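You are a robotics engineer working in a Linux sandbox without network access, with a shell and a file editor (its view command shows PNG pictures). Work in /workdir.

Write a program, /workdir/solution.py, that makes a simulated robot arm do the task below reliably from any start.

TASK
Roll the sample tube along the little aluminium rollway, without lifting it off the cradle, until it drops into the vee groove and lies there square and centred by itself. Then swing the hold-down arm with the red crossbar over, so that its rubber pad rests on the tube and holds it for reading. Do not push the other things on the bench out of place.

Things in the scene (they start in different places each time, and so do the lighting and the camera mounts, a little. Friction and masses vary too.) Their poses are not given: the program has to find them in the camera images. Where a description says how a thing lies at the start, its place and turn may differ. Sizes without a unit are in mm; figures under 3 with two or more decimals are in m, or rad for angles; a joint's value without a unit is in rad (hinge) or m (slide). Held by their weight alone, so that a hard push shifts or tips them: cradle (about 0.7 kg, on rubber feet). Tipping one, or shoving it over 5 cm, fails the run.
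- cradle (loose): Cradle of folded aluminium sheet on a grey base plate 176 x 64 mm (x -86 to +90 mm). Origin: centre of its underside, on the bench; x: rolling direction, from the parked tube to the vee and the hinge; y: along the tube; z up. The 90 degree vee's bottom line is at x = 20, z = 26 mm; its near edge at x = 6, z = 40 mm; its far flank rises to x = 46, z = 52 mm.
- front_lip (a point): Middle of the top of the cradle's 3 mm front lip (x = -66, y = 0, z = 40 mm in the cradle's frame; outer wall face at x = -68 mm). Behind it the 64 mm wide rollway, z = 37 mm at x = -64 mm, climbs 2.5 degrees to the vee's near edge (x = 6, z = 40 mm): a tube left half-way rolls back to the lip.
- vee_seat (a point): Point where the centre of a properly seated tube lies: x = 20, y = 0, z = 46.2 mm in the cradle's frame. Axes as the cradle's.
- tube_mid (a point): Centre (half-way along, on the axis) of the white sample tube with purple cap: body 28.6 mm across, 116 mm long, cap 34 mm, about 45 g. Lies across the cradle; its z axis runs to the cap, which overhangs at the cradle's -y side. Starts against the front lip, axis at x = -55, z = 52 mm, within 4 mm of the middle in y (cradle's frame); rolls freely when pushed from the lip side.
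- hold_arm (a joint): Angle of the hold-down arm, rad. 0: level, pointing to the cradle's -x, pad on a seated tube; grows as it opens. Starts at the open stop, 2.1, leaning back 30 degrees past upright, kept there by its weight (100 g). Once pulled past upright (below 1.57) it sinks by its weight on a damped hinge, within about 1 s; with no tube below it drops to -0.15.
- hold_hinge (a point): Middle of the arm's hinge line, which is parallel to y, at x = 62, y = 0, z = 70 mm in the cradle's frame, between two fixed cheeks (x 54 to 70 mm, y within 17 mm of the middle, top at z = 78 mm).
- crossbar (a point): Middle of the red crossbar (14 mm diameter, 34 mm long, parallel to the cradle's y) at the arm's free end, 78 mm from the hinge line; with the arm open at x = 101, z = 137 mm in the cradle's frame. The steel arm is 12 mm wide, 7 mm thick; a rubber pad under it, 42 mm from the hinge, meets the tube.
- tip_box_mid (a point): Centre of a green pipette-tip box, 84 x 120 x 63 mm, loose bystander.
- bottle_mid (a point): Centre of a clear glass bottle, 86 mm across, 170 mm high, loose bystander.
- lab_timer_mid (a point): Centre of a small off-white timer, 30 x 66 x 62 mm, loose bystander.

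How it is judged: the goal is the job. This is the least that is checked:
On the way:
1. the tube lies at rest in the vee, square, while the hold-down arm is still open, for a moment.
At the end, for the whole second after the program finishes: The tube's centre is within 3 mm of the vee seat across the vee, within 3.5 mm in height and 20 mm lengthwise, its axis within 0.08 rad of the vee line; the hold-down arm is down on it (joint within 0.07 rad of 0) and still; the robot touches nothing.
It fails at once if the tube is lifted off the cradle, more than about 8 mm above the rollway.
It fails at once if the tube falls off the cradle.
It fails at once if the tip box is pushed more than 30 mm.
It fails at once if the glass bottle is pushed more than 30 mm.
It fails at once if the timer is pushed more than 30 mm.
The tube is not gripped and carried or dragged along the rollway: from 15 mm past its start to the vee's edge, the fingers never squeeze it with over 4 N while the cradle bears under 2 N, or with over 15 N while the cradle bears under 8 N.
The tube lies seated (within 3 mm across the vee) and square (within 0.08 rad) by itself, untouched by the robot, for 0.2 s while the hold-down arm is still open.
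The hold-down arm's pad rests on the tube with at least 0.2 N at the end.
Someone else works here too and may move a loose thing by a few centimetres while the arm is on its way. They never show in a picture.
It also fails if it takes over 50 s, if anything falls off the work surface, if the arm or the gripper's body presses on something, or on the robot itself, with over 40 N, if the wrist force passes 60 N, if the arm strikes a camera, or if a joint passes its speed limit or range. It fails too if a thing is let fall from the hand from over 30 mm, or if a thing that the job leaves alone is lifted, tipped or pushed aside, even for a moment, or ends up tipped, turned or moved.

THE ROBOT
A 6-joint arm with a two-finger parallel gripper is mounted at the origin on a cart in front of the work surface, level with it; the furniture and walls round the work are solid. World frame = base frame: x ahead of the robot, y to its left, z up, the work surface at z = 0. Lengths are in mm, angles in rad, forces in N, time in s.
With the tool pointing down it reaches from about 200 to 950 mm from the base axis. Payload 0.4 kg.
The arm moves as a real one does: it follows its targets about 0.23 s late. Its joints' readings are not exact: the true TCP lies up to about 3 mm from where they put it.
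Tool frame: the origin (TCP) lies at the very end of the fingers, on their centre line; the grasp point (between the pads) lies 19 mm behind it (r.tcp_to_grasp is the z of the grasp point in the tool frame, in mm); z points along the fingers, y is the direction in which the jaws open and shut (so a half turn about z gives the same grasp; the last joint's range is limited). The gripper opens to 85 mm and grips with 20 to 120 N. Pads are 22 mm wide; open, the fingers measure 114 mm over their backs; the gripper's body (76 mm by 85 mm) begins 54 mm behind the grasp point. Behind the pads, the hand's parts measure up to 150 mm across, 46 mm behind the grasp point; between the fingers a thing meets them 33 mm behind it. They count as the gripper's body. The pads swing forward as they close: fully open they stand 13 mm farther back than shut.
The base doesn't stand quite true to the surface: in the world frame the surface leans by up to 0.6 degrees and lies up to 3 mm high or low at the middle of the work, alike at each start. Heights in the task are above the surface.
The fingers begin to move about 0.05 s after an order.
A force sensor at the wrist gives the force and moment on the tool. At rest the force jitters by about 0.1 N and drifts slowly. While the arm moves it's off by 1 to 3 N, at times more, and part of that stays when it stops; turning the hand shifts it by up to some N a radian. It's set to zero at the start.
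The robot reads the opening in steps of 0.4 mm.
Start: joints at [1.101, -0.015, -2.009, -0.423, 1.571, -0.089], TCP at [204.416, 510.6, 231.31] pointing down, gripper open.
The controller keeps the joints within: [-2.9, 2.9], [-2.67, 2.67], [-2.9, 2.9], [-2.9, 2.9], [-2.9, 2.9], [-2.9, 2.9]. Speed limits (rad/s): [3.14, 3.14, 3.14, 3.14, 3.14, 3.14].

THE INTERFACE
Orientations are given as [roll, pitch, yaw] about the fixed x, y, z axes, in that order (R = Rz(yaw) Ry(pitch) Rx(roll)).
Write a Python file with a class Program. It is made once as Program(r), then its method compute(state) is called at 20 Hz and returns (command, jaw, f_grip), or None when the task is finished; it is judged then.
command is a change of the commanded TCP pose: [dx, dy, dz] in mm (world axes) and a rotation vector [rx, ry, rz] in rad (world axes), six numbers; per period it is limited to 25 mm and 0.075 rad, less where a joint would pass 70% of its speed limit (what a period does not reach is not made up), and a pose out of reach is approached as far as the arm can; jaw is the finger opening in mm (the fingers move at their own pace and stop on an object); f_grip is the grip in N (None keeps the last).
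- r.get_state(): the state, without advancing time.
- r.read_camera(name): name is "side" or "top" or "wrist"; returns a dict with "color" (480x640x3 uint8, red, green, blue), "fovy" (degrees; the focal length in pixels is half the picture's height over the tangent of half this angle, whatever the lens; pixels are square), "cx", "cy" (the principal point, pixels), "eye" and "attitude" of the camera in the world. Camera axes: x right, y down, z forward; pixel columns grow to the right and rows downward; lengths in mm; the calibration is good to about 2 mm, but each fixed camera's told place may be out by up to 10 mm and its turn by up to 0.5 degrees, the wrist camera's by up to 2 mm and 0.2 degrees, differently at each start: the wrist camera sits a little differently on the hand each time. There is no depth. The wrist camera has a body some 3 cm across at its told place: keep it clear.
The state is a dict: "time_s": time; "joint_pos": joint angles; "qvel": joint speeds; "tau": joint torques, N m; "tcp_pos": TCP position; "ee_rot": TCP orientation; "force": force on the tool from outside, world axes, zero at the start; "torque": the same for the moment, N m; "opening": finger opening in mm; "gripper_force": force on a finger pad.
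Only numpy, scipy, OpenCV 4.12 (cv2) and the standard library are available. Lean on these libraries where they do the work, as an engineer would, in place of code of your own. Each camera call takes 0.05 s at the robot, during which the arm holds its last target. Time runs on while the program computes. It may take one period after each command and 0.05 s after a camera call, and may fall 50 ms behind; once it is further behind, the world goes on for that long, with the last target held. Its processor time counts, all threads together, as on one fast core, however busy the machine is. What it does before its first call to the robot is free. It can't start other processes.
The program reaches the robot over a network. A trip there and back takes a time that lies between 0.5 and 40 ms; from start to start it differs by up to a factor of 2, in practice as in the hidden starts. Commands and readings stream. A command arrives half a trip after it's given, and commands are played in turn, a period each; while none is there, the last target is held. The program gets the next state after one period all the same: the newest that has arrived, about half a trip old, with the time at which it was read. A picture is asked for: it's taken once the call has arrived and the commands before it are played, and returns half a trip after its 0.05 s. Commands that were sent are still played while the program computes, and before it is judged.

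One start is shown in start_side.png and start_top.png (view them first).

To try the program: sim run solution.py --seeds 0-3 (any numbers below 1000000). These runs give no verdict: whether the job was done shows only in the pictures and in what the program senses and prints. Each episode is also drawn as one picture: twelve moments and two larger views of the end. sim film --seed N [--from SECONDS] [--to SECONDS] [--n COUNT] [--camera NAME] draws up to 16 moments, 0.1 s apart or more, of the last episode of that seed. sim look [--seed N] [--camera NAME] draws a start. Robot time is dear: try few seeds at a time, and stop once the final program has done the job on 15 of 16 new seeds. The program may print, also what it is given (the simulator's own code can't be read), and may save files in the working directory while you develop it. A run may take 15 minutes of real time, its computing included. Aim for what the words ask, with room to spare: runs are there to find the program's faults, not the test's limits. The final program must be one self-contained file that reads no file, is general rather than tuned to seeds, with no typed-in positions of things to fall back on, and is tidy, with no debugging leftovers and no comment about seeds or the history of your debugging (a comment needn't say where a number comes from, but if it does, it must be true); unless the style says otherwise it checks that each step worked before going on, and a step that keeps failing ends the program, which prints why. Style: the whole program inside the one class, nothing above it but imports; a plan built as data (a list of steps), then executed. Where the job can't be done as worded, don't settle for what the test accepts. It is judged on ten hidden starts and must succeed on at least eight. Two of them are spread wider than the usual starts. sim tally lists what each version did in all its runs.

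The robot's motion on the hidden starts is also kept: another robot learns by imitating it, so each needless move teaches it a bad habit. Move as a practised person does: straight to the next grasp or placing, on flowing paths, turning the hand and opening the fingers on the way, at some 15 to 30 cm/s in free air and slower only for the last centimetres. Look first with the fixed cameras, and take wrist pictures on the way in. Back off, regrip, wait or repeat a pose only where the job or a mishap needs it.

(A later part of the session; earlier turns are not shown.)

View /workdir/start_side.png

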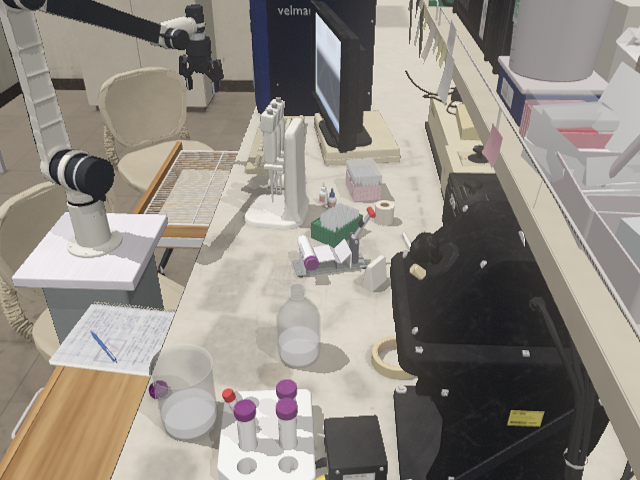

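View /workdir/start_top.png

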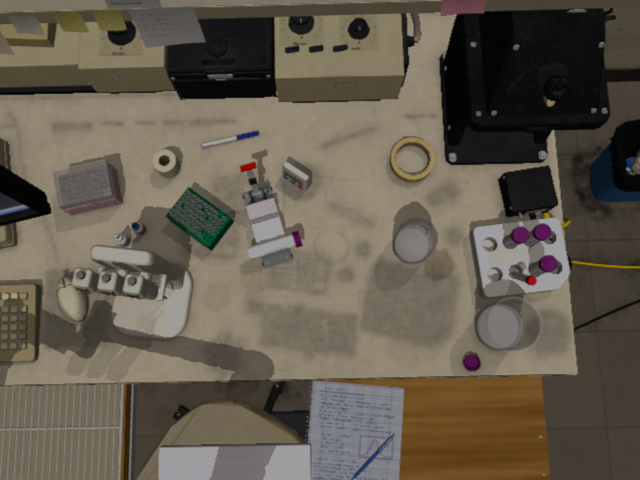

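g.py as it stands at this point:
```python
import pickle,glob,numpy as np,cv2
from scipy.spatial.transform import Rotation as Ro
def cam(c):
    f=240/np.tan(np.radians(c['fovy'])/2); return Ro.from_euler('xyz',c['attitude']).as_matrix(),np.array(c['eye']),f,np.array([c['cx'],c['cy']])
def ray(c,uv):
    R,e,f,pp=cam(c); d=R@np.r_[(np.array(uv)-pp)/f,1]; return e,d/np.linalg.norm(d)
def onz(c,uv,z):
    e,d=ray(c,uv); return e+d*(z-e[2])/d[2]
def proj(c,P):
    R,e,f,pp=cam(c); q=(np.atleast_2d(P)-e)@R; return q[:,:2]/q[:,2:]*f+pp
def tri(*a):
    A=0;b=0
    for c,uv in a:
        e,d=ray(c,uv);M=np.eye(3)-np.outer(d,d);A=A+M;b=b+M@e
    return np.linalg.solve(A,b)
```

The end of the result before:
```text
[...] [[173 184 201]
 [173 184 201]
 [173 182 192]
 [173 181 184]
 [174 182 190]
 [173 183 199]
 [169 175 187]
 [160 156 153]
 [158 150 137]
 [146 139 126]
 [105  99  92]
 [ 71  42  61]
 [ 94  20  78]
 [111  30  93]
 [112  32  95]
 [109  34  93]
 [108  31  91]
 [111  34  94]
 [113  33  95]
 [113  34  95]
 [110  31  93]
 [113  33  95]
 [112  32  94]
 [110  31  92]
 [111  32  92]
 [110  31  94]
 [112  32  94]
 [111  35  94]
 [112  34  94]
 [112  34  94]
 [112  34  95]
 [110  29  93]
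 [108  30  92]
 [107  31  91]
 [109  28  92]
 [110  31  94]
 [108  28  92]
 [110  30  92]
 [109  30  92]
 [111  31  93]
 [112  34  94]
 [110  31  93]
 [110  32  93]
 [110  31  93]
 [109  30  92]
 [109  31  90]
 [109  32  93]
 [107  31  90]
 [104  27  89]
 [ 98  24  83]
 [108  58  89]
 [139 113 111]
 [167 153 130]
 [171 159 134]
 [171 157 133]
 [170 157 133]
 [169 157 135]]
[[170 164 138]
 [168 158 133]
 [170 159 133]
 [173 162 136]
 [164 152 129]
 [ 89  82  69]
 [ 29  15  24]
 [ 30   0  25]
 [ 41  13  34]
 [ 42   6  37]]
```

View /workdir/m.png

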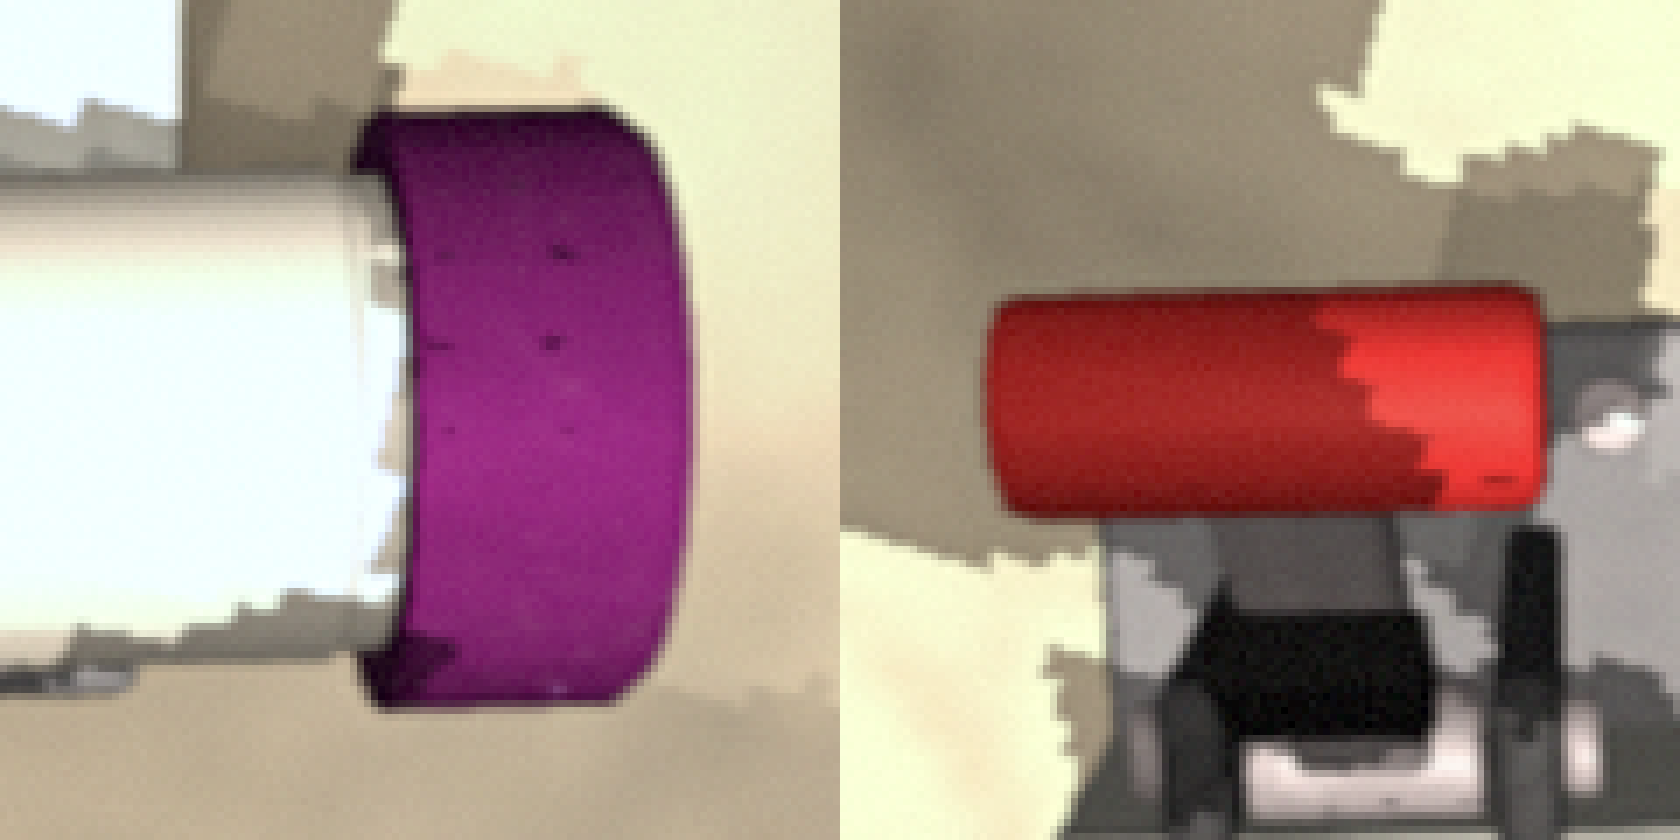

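```bash
cd /workdir; cat > solution.py <<'E'
import cv2
import numpy as np
from scipy.interpolate import BSpline
from scipy.optimize import least_squares
from scipy.spatial.transform import Rotation


class Program:
    """Rolls the tube into the vee with two fingertips, then hooks the hold-down arm over.

    Poses of things are (x, y, z, yaw) in the world; paths are given in the cradle's frame.
    Lengths are in mm, angles in rad.
    """

    # The robot.
    PERIOD = 0.05
    HOME = np.array([204.416, 510.6, 231.31])  # the commanded TCP position at the start
    MAX_STEP = 24.0
    ACCELERATION = 700.0
    FINGER_HALF_WIDTH = 11.0
    JAW_ROLL, JAW_HOOK = 28.0, 10.0
    BUMP_FORCE = 12.0

    # The cradle, in its own frame.
    CAP_PARKED = np.array([-55.0, -50.5, 51.8])
    CAP_SEATED = np.array([20.0, -50.5, 46.2])
    HINGE = np.array([62.0, 0.0, 70.0])
    ARM_LENGTH, ARM_OPEN = 78.0, 2.1
    TUBE_RADIUS, BAR_RADIUS = 14.3, 7.0

    # What the cameras look for: hue bands, least saturation, area seen from above, and the outline
    # of cylinders along y as sides (radius, from, to) and end faces (radius, y).
    CAP = dict(hues=[(135, 171)], saturation=100, area=34 * 15,
               sides=[(17.0, -5.0, 6.0)], ends=[(16.5, -7.5)], plain=[(TUBE_RADIUS, 12.0, 86.0)])
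    BAR = dict(hues=[(0, 7), (173, 180)], saturation=135, area=34 * 14,
               sides=[(BAR_RADIUS, -15.0, 15.0)], ends=[(6.5, -17.0), (6.5, 17.0)], plain=[])

    # ------------------------------------------------------------------ vision

    def picture(self, name):
        cam = dict(self.r.read_camera(name))
        return self.prepare(cam)

    def prepare(self, cam):
        cam["R"] = Rotation.from_euler("xyz", cam["attitude"]).as_matrix()
        cam["f"] = cam["color"].shape[0] / 2 / np.tan(np.radians(cam["fovy"]) / 2)
        cam["centre"] = np.array([cam["cx"], cam["cy"]])
        cam["hsv"] = cv2.cvtColor(cam["color"], cv2.COLOR_RGB2HSV)
        return cam

    @staticmethod
    def project(cam, points):
        q = (points - cam["eye"]) @ cam["R"]
        return q[..., :2] / q[..., 2:] * cam["f"] + cam["centre"]

    @staticmethod
    def turn(yaw):
        c, s = np.cos(yaw), np.sin(yaw)
        return np.array([[c, -s, 0.0], [s, c, 0.0], [0.0, 0.0, 1.0]])

    def to_world(self, pose, points):
        return pose[:3] + points @ self.turn(pose[3]).T

    def to_local(self, pose, points):
        return (points - pose[:3]) @ self.turn(pose[3])

    def blobs(self, cam, thing, height):
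        """Patches of the thing's colour as (place at that height, size over the due size, mask)."""
        mask = np.bitwise_or.reduce([cv2.inRange(cam["hsv"], (low, thing["saturation"], 18), (high, 255, 255))
                                     for low, high in thing["hues"]])
        mask = cv2.morphologyEx(mask, cv2.MORPH_OPEN, np.ones((3, 3), np.uint8))
        count, labels, stats, centres = cv2.connectedComponentsWithStats(mask)
        found = []
        for i in range(1, count):
            ray = cam["R"] @ np.append((centres[i] - cam["centre"]) / cam["f"], 1.0)
            depth = (height - cam["eye"][2]) / ray[2]
            size = stats[i, cv2.CC_STAT_AREA] * (depth / cam["f"]) ** 2 / thing["area"]
            if depth > 0 and 0.4 < size < 2.2:
                found.append((cam["eye"] + depth * ray, size, labels == i))
        return found

    @staticmethod
    def outline(sides, ends, eye):
        """Points on the outline seen from eye, and their outward normals, in the thing's frame."""
        points, normals = [], []
        facing, reach = np.arctan2(eye[2], eye[0]), np.hypot(eye[0], eye[2])
        for radius, y0, y1 in sides:
            y = np.linspace(y0, y1, 14)
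            for angle in facing + np.array([-1, 1]) * np.arccos(radius / reach):
                normal = np.array([np.cos(angle), 0.0, np.sin(angle)])
                points.append(radius * normal + np.outer(y, [0, 1, 0]))
                normals.append(np.tile(normal, (len(y), 1)))
        for radius, y in ends:
            face_seen = (eye[1] - y) * y > 0
            angle = facing + np.pi * face_seen + np.linspace(-0.9, 0.9, 14)
            points.append(np.c_[radius * np.cos(angle), np.full(len(angle), y), radius * np.sin(angle)])
            normals.append(np.tile([0.0, np.sign(y), 0.0], (len(angle), 1)))
        return np.vstack(points), np.vstack(normals)

    def snap(self, cam, image, sides, ends, pose, reach, height_sigma):
        """Moves the pose so that the outline lies on the strongest edges within reach pixels."""
        points, normals = self.outline(sides, ends, self.to_local(pose, cam["eye"]))
        pixels = self.project(cam, self.to_world(pose, points))
        across = self.project(cam, self.to_world(pose, points + 0.1 * normals)) - pixels
        across /= np.linalg.norm(across, axis=1, keepdims=True)
        offsets = np.arange(-reach, reach + 0.1, 0.5)
        grid = (pixels[:, None] + offsets[:, None] * across[:, None]).astype(np.float32)
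        profile = np.atleast_3d(cv2.remap(image, grid, None, cv2.INTER_LINEAR, borderMode=cv2.BORDER_REPLICATE))
        slope = np.linalg.norm(np.gradient(profile.astype(float), axis=1), axis=2)
        peak = slope.max(axis=1)
        weight = slope ** 2 * (np.abs(offsets - offsets[slope.argmax(axis=1), None]) <= 1.0) + 1e-9
        edges = pixels + across * ((weight @ offsets) / weight.sum(axis=1))[:, None]
        trust = np.clip((peak - 2.0) / 8.0, 0.0, 1.0)

        def misses(p):
            return np.sum((self.project(cam, self.to_world(p, points)) - edges) * across, axis=1)

        def residuals(p):
            return np.append(trust * misses(p), (p - pose) / [50.0, 50.0, height_sigma, 1.0])

        fitted = least_squares(residuals, pose, loss="soft_l1", f_scale=0.4, x_scale=[1, 1, 3, 0.02],
                               ftol=1e-3, max_nfev=8).x
        return fitted, np.mean((np.abs(misses(fitted)) < 1.0) & (trust > 0))

    def locate(self, cam, thing, expected, yaw, within=90.0):
        """Pose of the thing nearest to the expected place in a wrist picture, or None."""
        found = [b for b in self.blobs(cam, thing, expected[2]) if np.linalg.norm(b[0] - expected) < within]
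        for place, _, mask in sorted(found, key=lambda b: np.linalg.norm(b[0] - expected)):
            if mask[[0, -1]].any() or mask[:, [0, -1]].any():
                continue
            mask = mask.astype(np.uint8) * 255
            pose = np.append(place, yaw)
            for reach in (10, 5):
                pose, _ = self.snap(cam, mask, thing["sides"], thing["ends"], pose, reach, 3.0)
            for reach in (4, 2.5):
                pose, match = self.snap(cam, cam["color"], thing["sides"] + thing["plain"], thing["ends"],
                                        pose, reach, 10.0)
            if match > 0.6:
                return np.append(pose, match)
        return None
E
cat > t.py <<'E'
from g import *
import time
from solution import Program
np.set_printoptions(precision=2,suppress=True,linewidth=150)
log,pics,o,yaw=pickle.load(open('d/ex5.pkl','rb'))
P=Program();pose=np.r_[o,yaw]
for n,c,a,b in pics:
  if n!='wrist':continue
  for dy in(0,.2):
    t=time.process_time();c=P.prepare(dict(c))
    x=P.locate(c,P.CAP,P.to_world(pose,P.CAP_PARKED),yaw+dy);t=time.process_time()-t
    y=P.locate(c,P.BAR,P.to_world(pose,np.array([101,0,137.])),yaw+dy)
    print(c['eye'],x if x is None else x*[1,1,1,57.3,1],y if y is None else y*[1,1,1,57.3,1],round(t*1e3))
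E
OMP_NUM_THREADS=1 python3 t.py
```

```text
[421.16 -36.79 380.42] None None 8
[421.16 -36.79 380.42] None None 3
[ 454.35 -141.45  373.85] None None 4
[ 454.35 -141.45  373.85] None None 3
[ 483.51 -218.77  363.57] [ 529.35 -362.39   59.28   16.22    0.87] None 17
[ 483.51 -218.77  363.57] [ 529.67 -363.31   57.73   18.28    0.84] None 14
[ 507.59 -270.85  350.95] [ 529.23 -363.23   58.81   16.7     0.74] None 13
[ 507.59 -270.85  350.95] [ 529.3  -363.45   58.18   16.64    0.76] None 14
[ 527.58 -301.48  338.49] [ 529.15 -363.5    59.22   16.29    0.73] None 13
[ 527.58 -301.48  338.49] [ 529.17 -363.96   57.54   17.25    0.67] None 11
[ 541.18 -315.88  326.67] [ 529.15 -364.16   57.38   17.49    0.74] None 13
[ 541.18 -315.88  326.67] [ 529.16 -364.15   57.43   17.52    0.76] None 11
[ 548.49 -319.45  318.78] [ 529.21 -363.98   58.54   17.3     0.8 ] None 13
[ 548.49 -319.45  318.78] [ 529.2  -363.98   58.51   17.29    0.8 ] None 12
[ 550.96 -320.03  315.89] [ 529.23 -364.     58.53   17.34    0.81] None 13
[ 550.96 -320.03  315.89] [ 529.25 -363.95   58.76   17.34    0.86] None 13
[ 551.29 -320.3   271.97] [ 529.07 -363.82   58.4    17.29    0.8 ] None 13
[ 551.29 -320.3   271.97] [ 529.07 -363.83   58.37   17.29    0.8 ] None 12
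[ 551.08 -320.13  246.16] [ 528.85 -363.8    57.83   17.14    0.77] None 13
[ 551.08 -320.13  246.16] [ 528.86 -363.8    57.87   17.15    0.8 ] None 12
[ 550.98 -320.04  235.97] [ 528.9  -363.58   58.4    17.26    0.81] None 14
[ 550.98 -320.04  235.97] [ 528.88 -363.65   58.2    17.22    0.86] None 13
[ 627.53 -298.44  275.75] [ 529.71 -363.68   57.9    16.8     0.81] None 13
[ 627.53 -298.44  275.75] [ 529.7  -363.69   57.83   16.8     0.81] None 12
[ 695.02 -279.62  335.7 ] None [ 664.   -270.78  137.59   17.34    0.98] 12
[ 695.02 -279.62  335.7 ] None [ 664.   -270.78  137.57   17.35    0.98] 12
```

```bash
cd /workdir; cat > t2.py <<'E'
from g import *
from scipy.optimize import least_squares
from solution import Program
np.set_printoptions(precision=2,suppress=True,linewidth=150)
log,pics,o,yaw=pickle.load(open('d/ex5.pkl','rb'))
P=Program();pose=np.r_[o,yaw];out=[];rays=[]
for n,c,a,b in pics:
  if n!='wrist':continue
  c=P.prepare(dict(c))
  x=P.locate(c,P.CAP,P.to_world(pose,P.CAP_PARKED),yaw)
  if x is None: continue
  x=x[:4];rays.append((c,P.project(c,x[:3])))
  pts,nr=P.outline(P.CAP['sides']+P.CAP['plain'],P.CAP['ends'],P.to_local(x,c['eye']))
  px=P.project(c,P.to_world(x,pts));m=px.mean(0).astype(int);x0=max(m[0]-150,0);y0=max(m[1]-60,0)
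  im=cv2.resize(c['color'][y0:y0+120,x0:x0+250,::-1],(1000,480),interpolation=cv2.INTER_CUBIC)
  for p in px: cv2.circle(im,tuple(int(v) for v in (p-[x0,y0]+.5)*4),1,(0,255,0),-1)
  out.append(im)
  print(P.snap(c,c['color'],P.CAP['sides'],P.CAP['ends'],x,2.5,30),P.snap(c,c['color'],P.CAP['plain'],P.CAP['ends'],x,2.5,30))
print(tri(*rays),tri(*rays[:-1]),tri(*rays[-2:]))
cv2.imwrite('m.png',np.vstack([np.hstack([out[2],out[5]]),np.hstack(out[-2:])]))
E
OMP_NUM_THREADS=1 python3 t2.py
```

View /workdir/m.png

```text
(array([ 529.26, -362.29,   59.46,    0.3 ]), np.float64(1.0)) (array([ 530.13, -363.25,   57.21,    0.29]), np.float64(0.8333333333333334))
(array([ 529.19, -363.18,   58.93,    0.3 ]), np.float64(1.0)) (array([ 530.59, -363.06,   57.8 ,    0.31]), np.float64(0.8095238095238095))
(array([ 529.15, -363.44,   59.38,    0.3 ]), np.float64(1.0)) (array([ 529.98, -361.39,   65.95,    0.3 ]), np.float64(0.7142857142857143))
(array([ 529.23, -363.81,   58.92,    0.3 ]), np.float64(1.0)) (array([ 528.37, -366.21,   48.7 ,    0.3 ]), np.float64(0.7857142857142857))
(array([ 529.28, -363.8 ,   59.25,    0.3 ]), np.float64(1.0)) (array([ 527.95, -365.81,   51.02,    0.29]), np.float64(0.7619047619047619))
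(array([ 529.27, -363.94,   58.8 ,    0.3 ]), np.float64(1.0)) (array([ 528.42, -364.63,   56.64,    0.29]), np.float64(0.7142857142857143))
(array([ 529.11, -363.77,   58.55,    0.3 ]), np.float64(1.0)) (array([ 528.09, -364.93,   54.87,    0.29]), np.float64(0.7380952380952381))
(array([ 528.95, -363.56,   58.63,    0.3 ]), np.float64(1.0)) (array([ 527.72, -365.6 ,   52.29,    0.29]), np.float64(0.7857142857142857))
(array([ 528.92, -363.53,   58.54,    0.3 ]), np.float64(1.0)) (array([ 528.36, -364.49,   55.66,    0.29]), np.float64(0.7380952380952381))
(array([ 531.21, -362.33,   61.88,    0.28]), np.float64(0.7619047619047619)) (array([ 528.34, -364.89,   54.18,    0.3 ]), np.float64(0.8571428571428571))
[ 529.12 -364.02   56.93] [ 529.12 -363.92   57.35] [ 528.51 -364.42   55.22]
```

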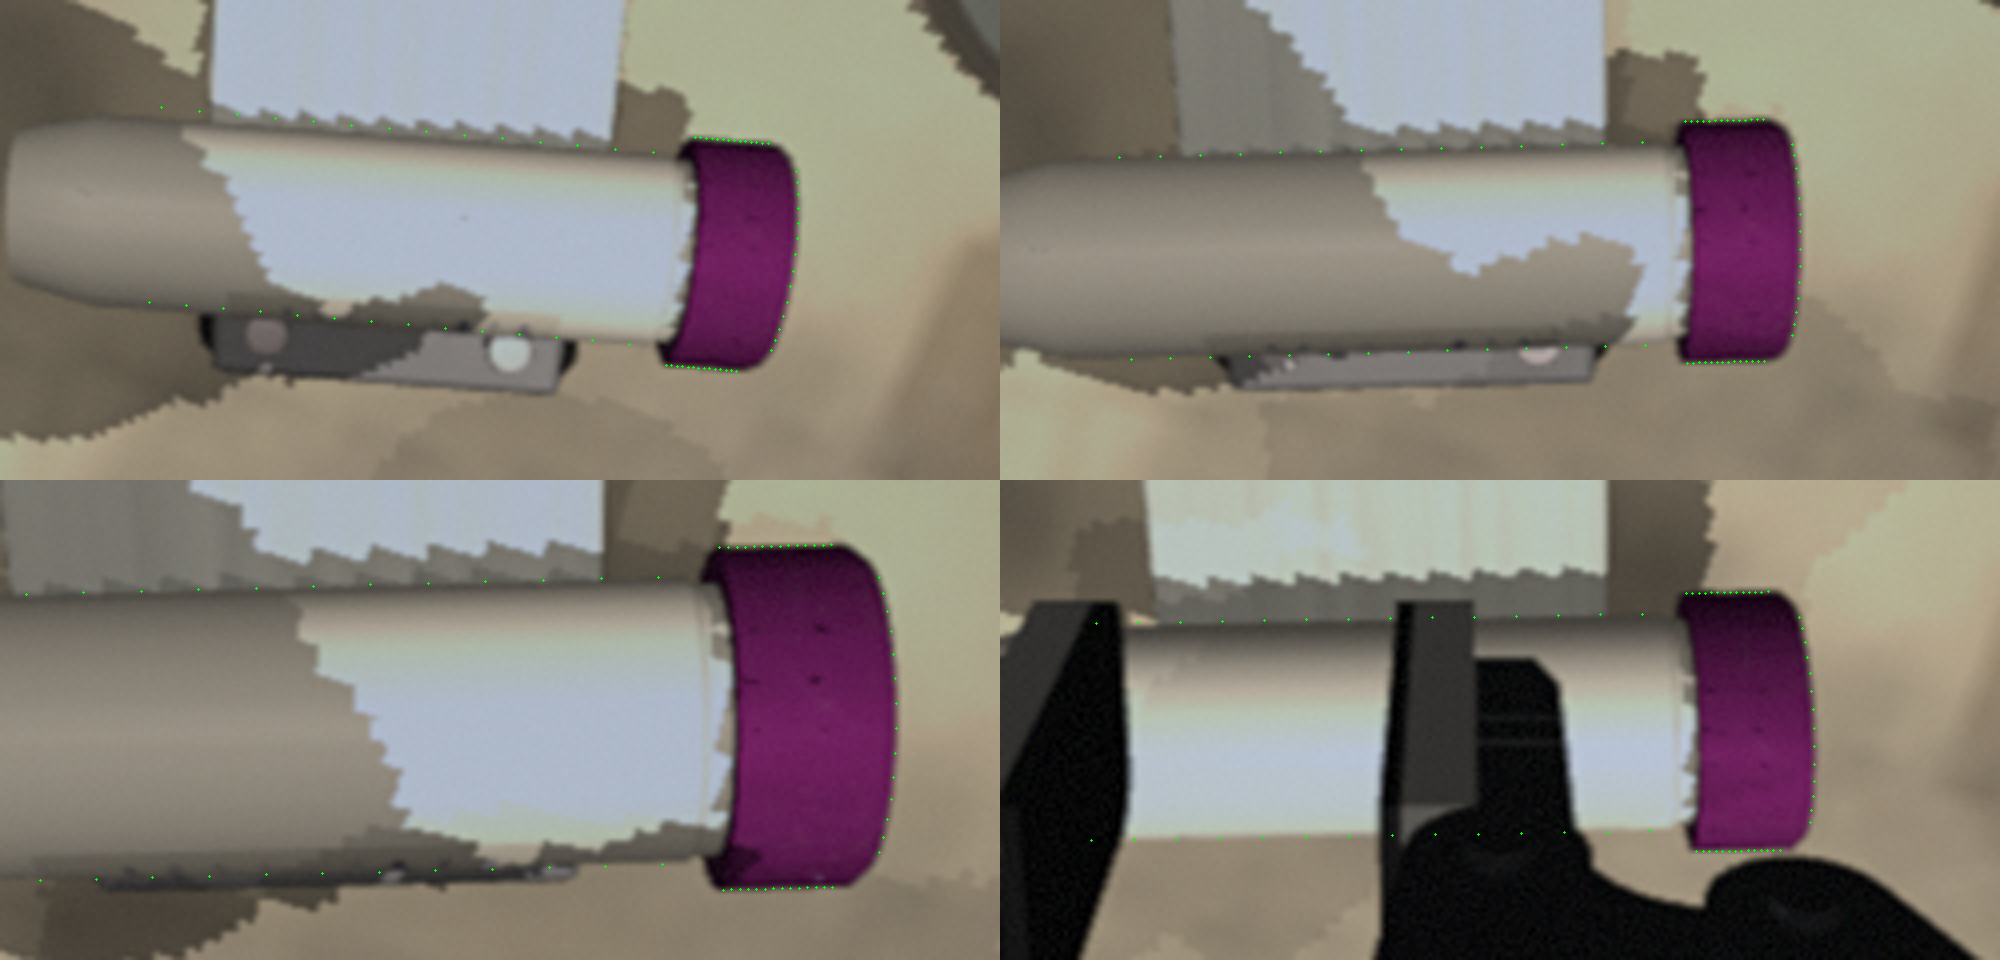

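```bash
cd /workdir; cat > t3.py <<'E'
from g import *
from solution import Program
np.set_printoptions(precision=1,suppress=True,linewidth=150)
d=pickle.load(open(glob.glob('d/probe*')[0],'rb'));P=Program()
for a,b in [((150,260),(596/2,262/2)),((95,252),(604/2,233/2)),((180,275),(610/2,420/2))]: print(tri((d['top'],a),(d['side'],b)), onz(d['top'],a,270))
for s in range(10,40):
    c=dict(d['top']);c['color']=cv2.imread(f'L/top_{s}.png')[...,::-1].copy();c=P.prepare(c)
    B=P.blobs(c,P.BAR,137);C=P.blobs(c,P.CAP,52)
    a,b=min(((a,b) for a in B for b in C),key=lambda x:abs(np.linalg.norm((x[0][0]-x[1][0])[:2])-165))
    yaw=np.arctan2(*(a[0]-b[0])[1::-1])-np.arctan2(50.5,156)
    print(s,a[0]-P.turn(yaw)@[101,0,137],round(np.degrees(yaw)),np.array([x[1] for x in B]),np.array([x[1] for x in C]),round(a[1],2),round(b[1],2))
E
python3 t3.py
```

```text
[508.9 115.7 269.9] [505.  114.7 270. ]
[518.4 210.4 275.8] [523.6 213.3 270. ]
[518.4 106.9  47.5] [475.8  61.1 270. ]
10 [547.4 -76.5   0. ] -9 [0.9 0.6] [2.  2.  2.  0.8 1.6] 0.86 0.79
11 [ 403.1 -238.1    0. ] 1 [1.  0.7] [2.1 2.1 0.9 1.8] 0.98 0.87
12 [ 438.8 -182.8    0. ] 5 [0.9 0.6] [2.  2.  2.  0.8 1.7] 0.9 0.83
13 [ 602.6 -226.1    0. ] 10 [1.  0.7] [2.1 2.  0.8 2.  1.7] 0.98 0.77
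14 [ 531.  -140.3    0. ] 15 [1.  0.7] [2.2 2.2 2.1 0.8 1.8] 1.01 0.85
15 [ 438.9 -185.7    0. ] 6 [0.9 0.6] [2.  2.  1.9 0.7 1.7] 0.88 0.73
16 [ 524.6 -265.3    0. ] -7 [0.9 0.7] [2.1 2.  2.  0.8 1.7] 0.89 0.8
17 [ 502.5 -261.7    0. ] -6 [1.  0.7] [2.  2.  2.  0.8 1.6] 0.98 0.85
18 [552.8 -97.6   0. ] -25 [0.9 0.6] [2.  2.  2.  0.9 1.7] 0.88 0.92
19 [ 553.2 -255.     0. ] -1 [0.8 0.6] [2.  2.  2.  0.8 1.7] 0.84 0.8
20 [ 516.5 -201.5    0. ] 1 [1.  0.6] [1.8 1.8 1.6 0.8 1.8] 0.96 0.84
21 [ 475.7 -132.4    0. ] -5 [0.8 0.6] [2.  2.  2.1 0.8 1.7] 0.84 0.76
22 [ 492.6 -129.     0. ] 3 [0.9 0.6] [2.1 2.  2.  0.8 1.7] 0.86 0.83
23 [635.3 -29.7   0. ] -23 [0.9 0.7] [2.1 2.1 1.  2.  1.7] 0.94 0.98
24 [ 507.6 -241.2    0. ] -11 [0.9 0.7] [2.1 2.1 2.1 0.8 1.8] 0.93 0.84
25 [ 521.6 -209.     0. ] -8 [0.9 0.6] [1.9 1.7 1.8 0.7 1.7] 0.92 0.71
26 [ 471.8 -165.2    0. ] 5 [0.9 0.6] [1.9 1.9 1.9 0.8 1.7] 0.9 0.8
27 [606.7 -62.7   0. ] 0 [1.  0.6] [2.  2.  0.8 2.  1.7] 0.97 0.83
28 [571.5 -89.9   0. ] 14 [0.9 0.7] [2.1 2.1 2.1 0.8 1.8] 0.91 0.81
29 [559.6 -46.2   0. ] -13 [0.9 0.7] [2.  2.1 1.  2.1 1.8] 0.94 0.96
30 [506.5 -82.9   0. ] -21 [0.9 0.6] [2.  2.1 2.  0.8 1.7] 0.88 0.8
31 [ 514.6 -251.2    0. ] 17 [0.9 0.7] [2.  2.1 2.  0.8 1.7] 0.91 0.8
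32 [ 529.1 -214.3    0. ] 21 [0.9 0.6] [2.  2.  2.  0.8 1.7] 0.87 0.76
33 [ 444.9 -200.5    0. ] -19 [0.8 0.6] [2.1 2.1 2.1 0.8 1.8] 0.83 0.79
34 [ 579.7 -210.8    0. ] 10 [0.9 0.6] [1.9 1.9 1.9 0.7 1.6] 0.87 0.73
35 [ 563.5 -174.4    0. ] -14 [0.9 0.6] [2.  1.8 2.  0.7 1.7] 0.87 0.73
36 [ 513.6 -240.7    0. ] -9 [0.8 0.6] [1.9 1.9 2.  0.8 1.8] 0.85 0.77
37 [516.6 -57.3   0. ] 7 [1.  0.6] [2.  2.  2.1 0.9 1.7] 0.98 0.85
38 [ 434.4 -174.4    0. ] 0 [0.9 0.6] [1.9 2.  1.9 0.8 1.7] 0.87 0.76
39 [634.7 -51.2   0. ] -18 [0.9 0.6] [2.1 2.2 1.  2.1 1.8] 0.93 0.98
```

```bash
cd /workdir; cat > solution.py <<'E'
import cv2
import numpy as np
from scipy.interpolate import BSpline
from scipy.optimize import least_squares
from scipy.spatial.transform import Rotation


class Program:
    """Rolls the tube into the vee with two fingertips, then hooks the hold-down arm over.

    Poses of things are (x, y, z, yaw) in the world; paths are given in the cradle's frame.
    Lengths are in mm, angles in rad.
    """

    # The robot.
    PERIOD = 0.05
    HOME = np.array([204.416, 510.6, 231.31])  # the commanded TCP position at the start
    MAX_STEP, MAX_TURN = 24.0, 0.06
    ACCELERATION = 450.0
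    FINGER_HALF_WIDTH = 11.0
    JAW, GRIP = 18.0, 20.0  # two points of push on the tube, and both fingers on the crossbar
    BUMP_FORCE = 12.0
    ATTEMPTS = 3

    # The cradle, in its own frame.
    CAP_PARKED = np.array([-55.0, -50.5, 51.8])
    CAP_SEATED = np.array([20.0, -50.5, 46.2])
    HINGE = np.array([62.0, 0.0, 70.0])
    ARM_LENGTH, ARM_OPEN = 78.0, 2.1
    BAR_RADIUS = 7.0

    # The coloured cylinders, both along the cradle's y: hue bands, least saturation, area seen
    # from above, straight sides (radius, from y, to y) and free end faces (radius, y).
    CAP = dict(hues=[(135, 172)], saturation=100, area=34 * 15,
               side=(17.0, -5.0, 6.0), ends=[(16.5, -7.5)])
    BAR = dict(hues=[(0, 8), (173, 180)], saturation=135, area=34 * 14,
               side=(BAR_RADIUS, -15.0, 15.0), ends=[(6.5, -17.0), (6.5, 17.0)])

    def __init__(self, r):
        self.r = r
        self.state = None
        self.position = self.attitude = None  # the commanded TCP pose
        self.speed = 0.0
        self.cradle = None  # best estimate of the cradle's pose
        self.frame = None  # the pose that paths are laid on; it glides towards the estimate
        self.seen = {}  # what the current step's wrist pictures showed
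        self.commands = self.execute(self.make_plan())

    def compute(self, state):
        self.state = state
        command = next(self.commands, None)
        return None if command is None else (command, self.JAW, self.GRIP)

    # ------------------------------------------------------------------ plan

    def make_plan(self):
        """The steps. path: control points of the TCP's curve; speed, exit: top and final speed;
        look, at: what to look for, and at which distances from the end; check: what must hold
        afterwards; recover, resume: where to go if it does not, and the step to go on from."""
        push_z = 46.5  # above the lip and the rollway, below the tube's axis
        hook = np.array([self.FINGER_HALF_WIDTH + self.BAR_RADIUS, 0.0, -9.0])
        arc = [self.bar_at(angle) + hook for angle in np.linspace(self.ARM_OPEN, 1.15, 6)]
        over_lip, over_vee = (-104, 0, 115), (55, 0, 163)
        return [
            dict(name="survey", check=self.find_cradle),
            dict(name="approach", lead_in=self.lane, path=[(-112, 0, 165), over_lip], speed=280, exit=110,
                 look=self.track_tube, at=[75, 5], check=self.tube_sighted,
                 recover=[(-90, 0, 260)], resume="approach"),
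            dict(name="lower", path=[(-99, 0, 85), (-98, 0, push_z), (-87, 0, push_z)], speed=110, exit=50,
                 look=self.track_tube, at=[45], recover=[(-90, 0, 200)], resume="approach"),
            dict(name="roll", path=[(-11, 0, push_z + 1)], speed=60, exit=0,
                 recover=[(-90, 0, 200)], resume="approach"),
            dict(name="rise", path=[(-14, 0, 85), (-10, 0, 155), over_vee], speed=200, exit=130,
                 look=self.view_open_cradle, at=[2], check=self.tube_seated,
                 recover=[(-90, 0, 200)], resume="approach"),
            dict(name="hook", path=[(105, 0, 167), (137, 0, 165), (137, 0, 127), (126, 0, 127)], speed=160, exit=50,
                 recover=[(60, 0, 190)], resume="hook"),
            dict(name="swing", path=arc, speed=110, exit=100, recover=[(60, 0, 190)], resume="hook"),
            dict(name="withdraw", path=[(32, 0, 130), (15, 0, 160), (-5, 0, 170)], speed=150, exit=0,
                 check=self.arm_down, recover=[(30, 0, 175)], resume="hook"),
        ]

    def bar_at(self, angle):
        return self.HINGE + self.ARM_LENGTH * np.array([-np.cos(angle), 0.0, np.sin(angle)])

    def lane(self, goal):
        """World points that bring the hand round along the bench's front edge, clear of tall things."""
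        if np.linalg.norm(goal - self.position) < 300:
            return []
        return [(min(260.0, goal[0] - 60), 100.0, self.HOME[2]),
                (max(goal[0] - 200, min(260.0, goal[0] - 30)), min(goal[1] + 60, -50.0), self.HOME[2])]

    def execute(self, plan):
        self.position = self.HOME.copy()
        self.attitude = self.pointing_down(self.state["ee_rot"][2])
        names = [step["name"] for step in plan]
        failures = dict.fromkeys(names, 0)
        index = 0
        while index < len(plan):
            step = plan[index]
            self.seen = {}
            fault = (yield from self.move(step)) if "path" in step else None
            if fault is None and "check" in step:
                fault = yield from step["check"]()
            if fault is None:
                index += 1
                continue
            failures[step["name"]] += 1
            print(f"{step['name']}: {fault}")
            if failures[step["name"]] == self.ATTEMPTS:
                print(f"Giving up: '{step['name']}' failed {self.ATTEMPTS} times.")
                return
            if "recover" in step:
                yield from self.recover(step["recover"])
            index = names.index(step.get("resume", step["name"]))
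        print("Done: the tube is seated and the hold-down arm rests on it.")

    # ------------------------------------------------------------------ checks

    def find_cradle(self):
        """Pairs a red crossbar with a purple cap at the right distance in the top picture."""
        cam = self.picture("top")
        bar_open = self.bar_at(self.ARM_OPEN)
        due = (bar_open - self.CAP_PARKED)[:2]
        pairs = []
        for bar, bar_size, _ in self.blobs(cam, self.BAR, bar_open[2]):
            for cap, cap_size, _ in self.blobs(cam, self.CAP, self.CAP_PARKED[2]):
                span = (bar - cap)[:2]
                misfit = np.hypot((np.linalg.norm(span) - np.linalg.norm(due)) / 6,
                                  np.hypot(np.log(bar_size / 0.9), np.log(cap_size / 0.85)) / 0.2)
                yaw = np.arctan2(span[1], span[0]) - np.arctan2(due[1], due[0])
                pairs.append((misfit, self.cradle_from(np.append(bar, yaw), bar_open)))
        misfit, cradle = min(pairs, key=lambda pair: pair[0], default=(np.inf, None))
        if misfit > 4.5:
            yield from self.hold(0.3)
            return "no cradle in the top picture"
        self.cradle, self.frame = cradle, cradle.copy()

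    def tube_sighted(self):
        yield from self.look_again_unless("cap", self.track_tube)
        if "cap" not in self.seen:
            return "the wrist camera does not see the tube"

    def tube_seated(self):
        if self.seat_fault():
            yield from self.hold(0.4)
            self.view_open_cradle()
        return self.seat_fault()

    def arm_down(self):
        """Watches the crossbar until it is level with the hinge and has stopped sinking."""
        level, before = self.bar_at(0.0), None
        for _ in range(8):
            yield from self.hold(0.2)
            bar = self.locate(self.picture("wrist"), self.BAR, level)
            now = None if bar is None else self.to_local(self.cradle, bar[:3])
            if now is not None and before is not None and np.linalg.norm(now - before) < 2.0:
                if abs(now[2] - level[2]) < 7.0:
                    return None
            before = now
        return "the hold-down arm is not resting on the tube"

    def look_again_unless(self, key, look):
        if key not in self.seen:
            yield from self.hold(0.4)
            look()

    def seat_fault(self):
        if "bar" not in self.seen or "cap" not in self.seen:
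            return "no view of the tube in the vee with the arm open"
        cap = self.seen["cap"]
        off = self.to_local(self.cradle, cap[:3]) - self.CAP_SEATED
        skew = cap[3] - self.cradle[3]
        if abs(off[0] + self.CAP_SEATED[1] * skew) > 5 or abs(off[1]) > 20 or abs(skew) > 0.08:
            return f"the tube is {np.round(off, 1)} mm and {skew:.2f} rad off its seat"

    def track_tube(self):
        """Takes the cradle's pose from the tube parked against its lip."""
        cap = self.locate(self.picture("wrist"), self.CAP, self.CAP_PARKED)
        if cap is not None and abs(cap[2] - self.CAP_PARKED[2]) < 14:
            self.seen["cap"] = cap
            self.cradle = self.cradle_from(cap, self.CAP_PARKED)

    def view_open_cradle(self):
        """Takes the cradle's pose from the open crossbar, and finds the tube near the vee."""
        cam = self.picture("wrist")
        bar_open = self.bar_at(self.ARM_OPEN)
        bar = self.locate(cam, self.BAR, bar_open)
        if bar is not None:
            self.seen["bar"] = bar
            self.cradle = self.cradle_from(bar, bar_open)
        cap = self.locate(cam, self.CAP, self.CAP_SEATED)
        if cap is not None:
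            self.seen["cap"] = cap

    # ------------------------------------------------------------------ motion

    @staticmethod
    def pointing_down(yaw):
        return Rotation.from_euler("xyz", [np.pi, 0.0, yaw])

    def hold(self, seconds):
        self.speed = 0.0
        for _ in range(round(seconds / self.PERIOD)):
            yield np.zeros(6)

    def command(self, position, attitude):
        """The change of the commanded pose that leads towards the given one."""
        shift = position - self.position
        turn = (attitude * self.attitude.inv()).as_rotvec()
        shift *= self.MAX_STEP / max(np.linalg.norm(shift), self.MAX_STEP)
        turn *= self.MAX_TURN / max(np.linalg.norm(turn), self.MAX_TURN)
        self.position = self.position + shift
        self.attitude = Rotation.from_rotvec(turn) * self.attitude
        return np.concatenate([shift, turn])

    def curve(self, controls, top_speed, exit_speed):
        """A B-spline as points, their distances along it and the highest speed at each."""
        degree = min(3, len(controls) - 1)
        knots = np.r_[np.zeros(degree), np.linspace(0, 1, len(controls) - degree + 1), np.ones(degree)]
        spline = BSpline(knots, np.array(controls, float), degree)
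        u = np.linspace(0, 1, 150)
        points, tangent = spline(u), spline(u, 1)
        along = np.r_[0, np.cumsum(np.linalg.norm(np.diff(points, axis=0), axis=1))]
        bend = np.linalg.norm(np.cross(tangent, spline(u, 2)), axis=1) / (np.linalg.norm(tangent, axis=1) ** 3 + 1e-9)
        squared = np.minimum(top_speed ** 2, self.ACCELERATION / (bend + 1e-9))
        squared[-1] = exit_speed ** 2
        braking = 2 * self.ACCELERATION * along
        return points, along, np.sqrt(np.minimum.accumulate((squared + braking)[::-1])[::-1] - braking + 1e-6)

    def move(self, step):
        """Follows a step's path, looking on the way. Returns a fault or None."""
        lead_in = step["lead_in"](self.to_world(self.frame, step["path"][-1])) if "lead_in" in step else []
        controls = [*self.to_local(self.frame, np.array([self.position, *lead_in])), *step["path"]]
        points, along, limit = self.curve(controls, step["speed"], step["exit"])
        length, looks = along[-1], list(step.get("at", []))
        yaw_off = self.attitude.as_euler("xyz")[2] - self.frame[3]
        force = np.array(self.state["force"])
        done = 0.0
        while done < length:
            if np.linalg.norm(self.state["force"] - force) > self.BUMP_FORCE and not step.get("leaving"):
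                return "the hand ran into something"
            periods = 1.0
            if looks and length - done <= looks[0] + self.speed * self.PERIOD:
                looks.pop(0)
                step["look"]()
                periods = 1.6  # makes up part of the time for which the target was held
            allowed = np.interp(done, along, limit)
            if self.glide() > 8.0:
                allowed = min(allowed, 40.0)
            gain = self.ACCELERATION * self.PERIOD
            self.speed = max(min(self.speed + gain, allowed), gain)
            done += self.speed * self.PERIOD * periods
            if length - done < 0.3 * self.speed * self.PERIOD:
                done = length
            point = np.array([np.interp(done, along, points[:, i]) for i in range(3)])
            turned = np.sin(np.pi / 2 * min(1.0, done / (0.85 * length))) ** 2
            yield self.command(self.to_world(self.frame, point),
                               self.pointing_down(self.frame[3] + (1 - turned) * yaw_off))

    def glide(self):
        """Moves the paths' frame towards the newest estimate. Returns the distance left."""
        gap = self.cradle - self.frame
        distance = np.linalg.norm(gap * [1, 1, 1, 100])
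        self.frame = self.frame + gap * min(0.4, 6.0 / max(distance, 1e-9))
        return distance

    def recover(self, path):
        """Goes straight up from where the hand is, then along the path."""
        here = self.to_local(self.frame, self.state["tcp_pos"])
        while np.linalg.norm(self.state["tcp_pos"] - self.position) > self.MAX_STEP:
            yield self.command(self.state["tcp_pos"], self.attitude)
        self.speed = 0.0
        above = (here[0], here[1], max(here[2], path[0][2]))
        yield from self.move(dict(path=[above, above, *path], speed=180, exit=0, leaving=True))

    # ------------------------------------------------------------------ geometry

    @staticmethod
    def turn(yaw):
        c, s = np.cos(yaw), np.sin(yaw)
        return np.array([[c, -s, 0.0], [s, c, 0.0], [0.0, 0.0, 1.0]])

    def to_world(self, pose, points):
        return pose[:3] + points @ self.turn(pose[3]).T

    def to_local(self, pose, points):
        return (points - pose[:3]) @ self.turn(pose[3])

    def cradle_from(self, pose, place):
        """The cradle's pose, given the pose of a thing and that thing's place on the cradle."""
        return np.append(self.to_world(pose, -place), pose[3])

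    # ------------------------------------------------------------------ vision

    def picture(self, name):
        cam = dict(self.r.read_camera(name))
        cam["R"] = Rotation.from_euler("xyz", cam["attitude"]).as_matrix()
        cam["f"] = cam["color"].shape[0] / 2 / np.tan(np.radians(cam["fovy"]) / 2)
        cam["centre"] = np.array([cam["cx"], cam["cy"]])
        cam["hsv"] = cv2.cvtColor(cam["color"], cv2.COLOR_RGB2HSV)
        return cam

    @staticmethod
    def project(cam, points):
        q = (points - cam["eye"]) @ cam["R"]
        return q[..., :2] / q[..., 2:] * cam["f"] + cam["centre"]

    @staticmethod
    def blobs(cam, thing, height):
        """Patches of the thing's colour as (place at that height, size over the due size, mask)."""
        mask = np.bitwise_or.reduce([cv2.inRange(cam["hsv"], (low, thing["saturation"], 18), (high, 255, 255))
                                     for low, high in thing["hues"]])
        mask = cv2.morphologyEx(mask, cv2.MORPH_OPEN, np.ones((3, 3), np.uint8))
        count, labels, stats, centres = cv2.connectedComponentsWithStats(mask)
        found = []
        for i in range(1, count):
            ray = cam["R"] @ np.append((centres[i] - cam["centre"]) / cam["f"], 1.0)
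            depth = (height - cam["eye"][2]) / ray[2]
            size = stats[i, cv2.CC_STAT_AREA] * (depth / cam["f"]) ** 2 / thing["area"]
            if depth > 0 and 0.4 < size < 2.2:
                found.append((cam["eye"] + depth * ray, size, labels == i))
        return found

    @staticmethod
    def outline(thing, eye, count=14):
        """Points on a cylinder's outline seen from eye, and their outward normals, in its own frame."""
        points, normals = [], []
        facing = np.arctan2(eye[2], eye[0])
        radius, y0, y1 = thing["side"]
        for angle in facing + np.array([-1, 1]) * np.arccos(radius / np.hypot(eye[0], eye[2])):
            normal = np.array([np.cos(angle), 0.0, np.sin(angle)])
            points.append(radius * normal + np.outer(np.linspace(y0, y1, count), [0, 1, 0]))
            normals.append(np.tile(normal, (count, 1)))
        for radius, y in thing["ends"]:
            face_seen = (eye[1] - y) * y > 0
            angle = facing + np.pi * face_seen + np.linspace(-0.9, 0.9, count)
            points.append(np.c_[radius * np.cos(angle), np.full(count, y), radius * np.sin(angle)])
            normals.append(np.tile([0.0, np.sign(y), 0.0], (count, 1)))
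        return np.vstack(points), np.vstack(normals)

    def snap(self, cam, image, thing, pose, reach, height_sigma):
        """Fits the outline to the strongest edges within reach pixels. Returns the pose and the share that fits."""
        points, normals = self.outline(thing, self.to_local(pose, cam["eye"]))
        pixels = self.project(cam, self.to_world(pose, points))
        across = self.project(cam, self.to_world(pose, points + 0.1 * normals)) - pixels
        across /= np.linalg.norm(across, axis=1, keepdims=True)
        offsets = np.arange(-reach, reach + 0.1, 0.5)
        grid = (pixels[:, None] + offsets[:, None] * across[:, None]).astype(np.float32)
        profile = np.atleast_3d(cv2.remap(image, grid, None, cv2.INTER_LINEAR, borderMode=cv2.BORDER_REPLICATE))
        slope = np.linalg.norm(np.gradient(profile.astype(float), axis=1), axis=2)
        weight = slope ** 2 * (np.abs(offsets - offsets[slope.argmax(axis=1), None]) <= 1.0) + 1e-9
        edges = pixels + across * ((weight @ offsets) / weight.sum(axis=1))[:, None]
        trust = np.clip((slope.max(axis=1) - 2.0) / 8.0, 0.0, 1.0)

        def misses(p):
            return np.sum((self.project(cam, self.to_world(p, points)) - edges) * across, axis=1)

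        def residuals(p):
            return np.append(trust * misses(p), (p - pose) / [50.0, 50.0, height_sigma, 1.0])

        fitted = least_squares(residuals, pose, loss="soft_l1", f_scale=0.4, x_scale=[1, 1, 3, 0.02],
                               ftol=1e-3, max_nfev=8).x
        return fitted, np.mean((np.abs(misses(fitted)) < 1.0) & (trust > 0))

    def locate(self, cam, thing, place):
        """World pose of the thing that is expected at this place on the cradle, or None."""
        expected = self.to_world(self.cradle, place)
        for centre, _, mask in sorted(self.blobs(cam, thing, expected[2]), key=lambda b: np.linalg.norm(b[0] - expected)):
            if np.linalg.norm(centre - expected) > 100 or mask[[0, -1]].any() or mask[:, [0, -1]].any():
                continue
            pose, patch = np.append(centre, self.cradle[3]), mask.astype(np.uint8) * 255
            for image, reach, height_sigma in [(patch, 10, 3.0), (patch, 5, 5.0),
                                               (cam["color"], 2.5, 10.0), (cam["color"], 2.0, 10.0)]:
                pose, match = self.snap(cam, image, thing, pose, reach, height_sigma)
            if match > 0.7:
                return pose
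        return None
E
cat > hooks.py <<'E'

import pickle, time as _t
Base=Program
class Program(Base):
    def __init__(s,r):
        s.log=[];s.pics=[];s.cur='';s.locs=[]
        super().__init__(r)
    def picture(s,n):
        c=super().picture(n); s.pics.append((n,{k:c[k] for k in('color','fovy','cx','cy','eye','attitude')},s.state,s.cur,None if s.cradle is None else s.cradle.copy())); return c
    def move(s,step):
        s.cur=step.get('name','recover'); return (yield from super().move(step))
    def locate(s,cam,th,place):
        p=super().locate(cam,th,place); s.locs.append((len(s.pics)-1,th is s.CAP,p))
        print('%.2f %s %s tcp'%(s.state['time_s'],s.cur,'cap' if th is s.CAP else 'bar'),s.to_local(s.cradle,s.state['tcp_pos']).round(),None if p is None else ('off',(s.to_local(s.cradle,p[:3])-place).round(1).tolist(),round(float(np.degrees(p[3]-s.cradle[3])),1),'z',round(float(p[2]),1)))
        return p
    def compute(s,st):
        o=super().compute(st)
        s.log.append((st,s.position.copy(),s.cur,None if s.cradle is None else s.cradle.copy()))
        if o is None:
            print('cradle',s.cradle.round(2))
            pickle.dump((s.log,s.pics,s.locs),open('d/r_%d.pkl'%int(_t.time()*10),'wb'))
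        return o
#EXTRA
E
cat > t4.py <<'E'
import numpy as np,cv2
from solution import Program
img=np.full((1000,800,3),255,np.uint8);px=lambda p:(int(600-p[1]),int(750-p[0]))
obs=[(455,130,20),(469,217,20),(515,115,20)]
for o in obs: cv2.circle(img,px(o),o[2],(0,0,255),-1)
img=np.full((700,1100,3),255,np.uint8)
for o in obs: cv2.circle(img,px(o),o[2],(0,0,255),-1)
for x in(390,520,660):
 for y in(-330,-150,-30,10):
  for yaw in(-.45,.45):
    P=Program(None);P.position=P.HOME.copy();P.frame=np.array([x,y,0,yaw]);st=P.make_plan()[1]
    li=st['lead_in'](P.to_world(P.frame,st['path'][-1]))
    pts,al,lim=P.curve([*P.to_local(P.frame,np.array([P.position,*li])),*st['path']],280,110)
    W=P.to_world(P.frame,pts);cv2.polylines(img,[np.array([px(p) for p in W])],False,(0,0,0))
    print(x,y,yaw,round(al[-1]),round(np.linalg.norm(W[-1]-W[0])),[round(np.hypot(*(W[:,:2]-o[:2]).T).min()-o[2]) for o in obs],round(np.hypot(*W[:,:2].T).min()),round(lim.min()))
cv2.imwrite('m.png',img)
E
python3 t4.py
```

View /workdir/m.png

```text
390 -330 -0.45 852 809 [200, 221, 259] 244 110
390 -330 0.45 943 898 [202, 222, 260] 242 110
390 -150 -0.45 682 633 [196, 219, 254] 252 110
390 -150 0.45 769 721 [199, 220, 257] 247 110
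390 -30 -0.45 623 517 [176, 219, 220] 253 98
390 -30 0.45 665 604 [196, 219, 254] 252 110
390 10 -0.45 620 479 [155, 217, 207] 254 75
390 10 0.45 642 566 [196, 219, 245] 253 110
520 -330 -0.45 897 834 [184, 207, 242] 263 110
520 -330 0.45 984 921 [186, 208, 244] 260 110
520 -150 -0.45 738 664 [178, 204, 217] 273 110
520 -150 0.45 818 749 [181, 206, 239] 267 110
520 -30 -0.45 692 555 [98, 186, 113] 275 110
520 -30 0.45 724 637 [178, 204, 190] 273 110
520 10 -0.45 689 520 [60, 147, 87] 275 110
520 10 0.45 708 601 [148, 204, 154] 274 110
660 -330 -0.45 955 882 [159, 193, 213] 294 110
660 -330 0.45 1035 964 [164, 195, 219] 289 110
660 -150 -0.45 812 723 [140, 186, 166] 308 110
660 -150 0.45 883 802 [152, 190, 203] 301 110
660 -30 -0.45 776 624 [111, 185, 87] 310 110
660 -30 0.45 801 698 [139, 186, 156] 309 110
660 10 -0.45 774 593 [88, 165, 53] 310 110
660 10 0.45 788 665 [135, 186, 132] 309 110
```

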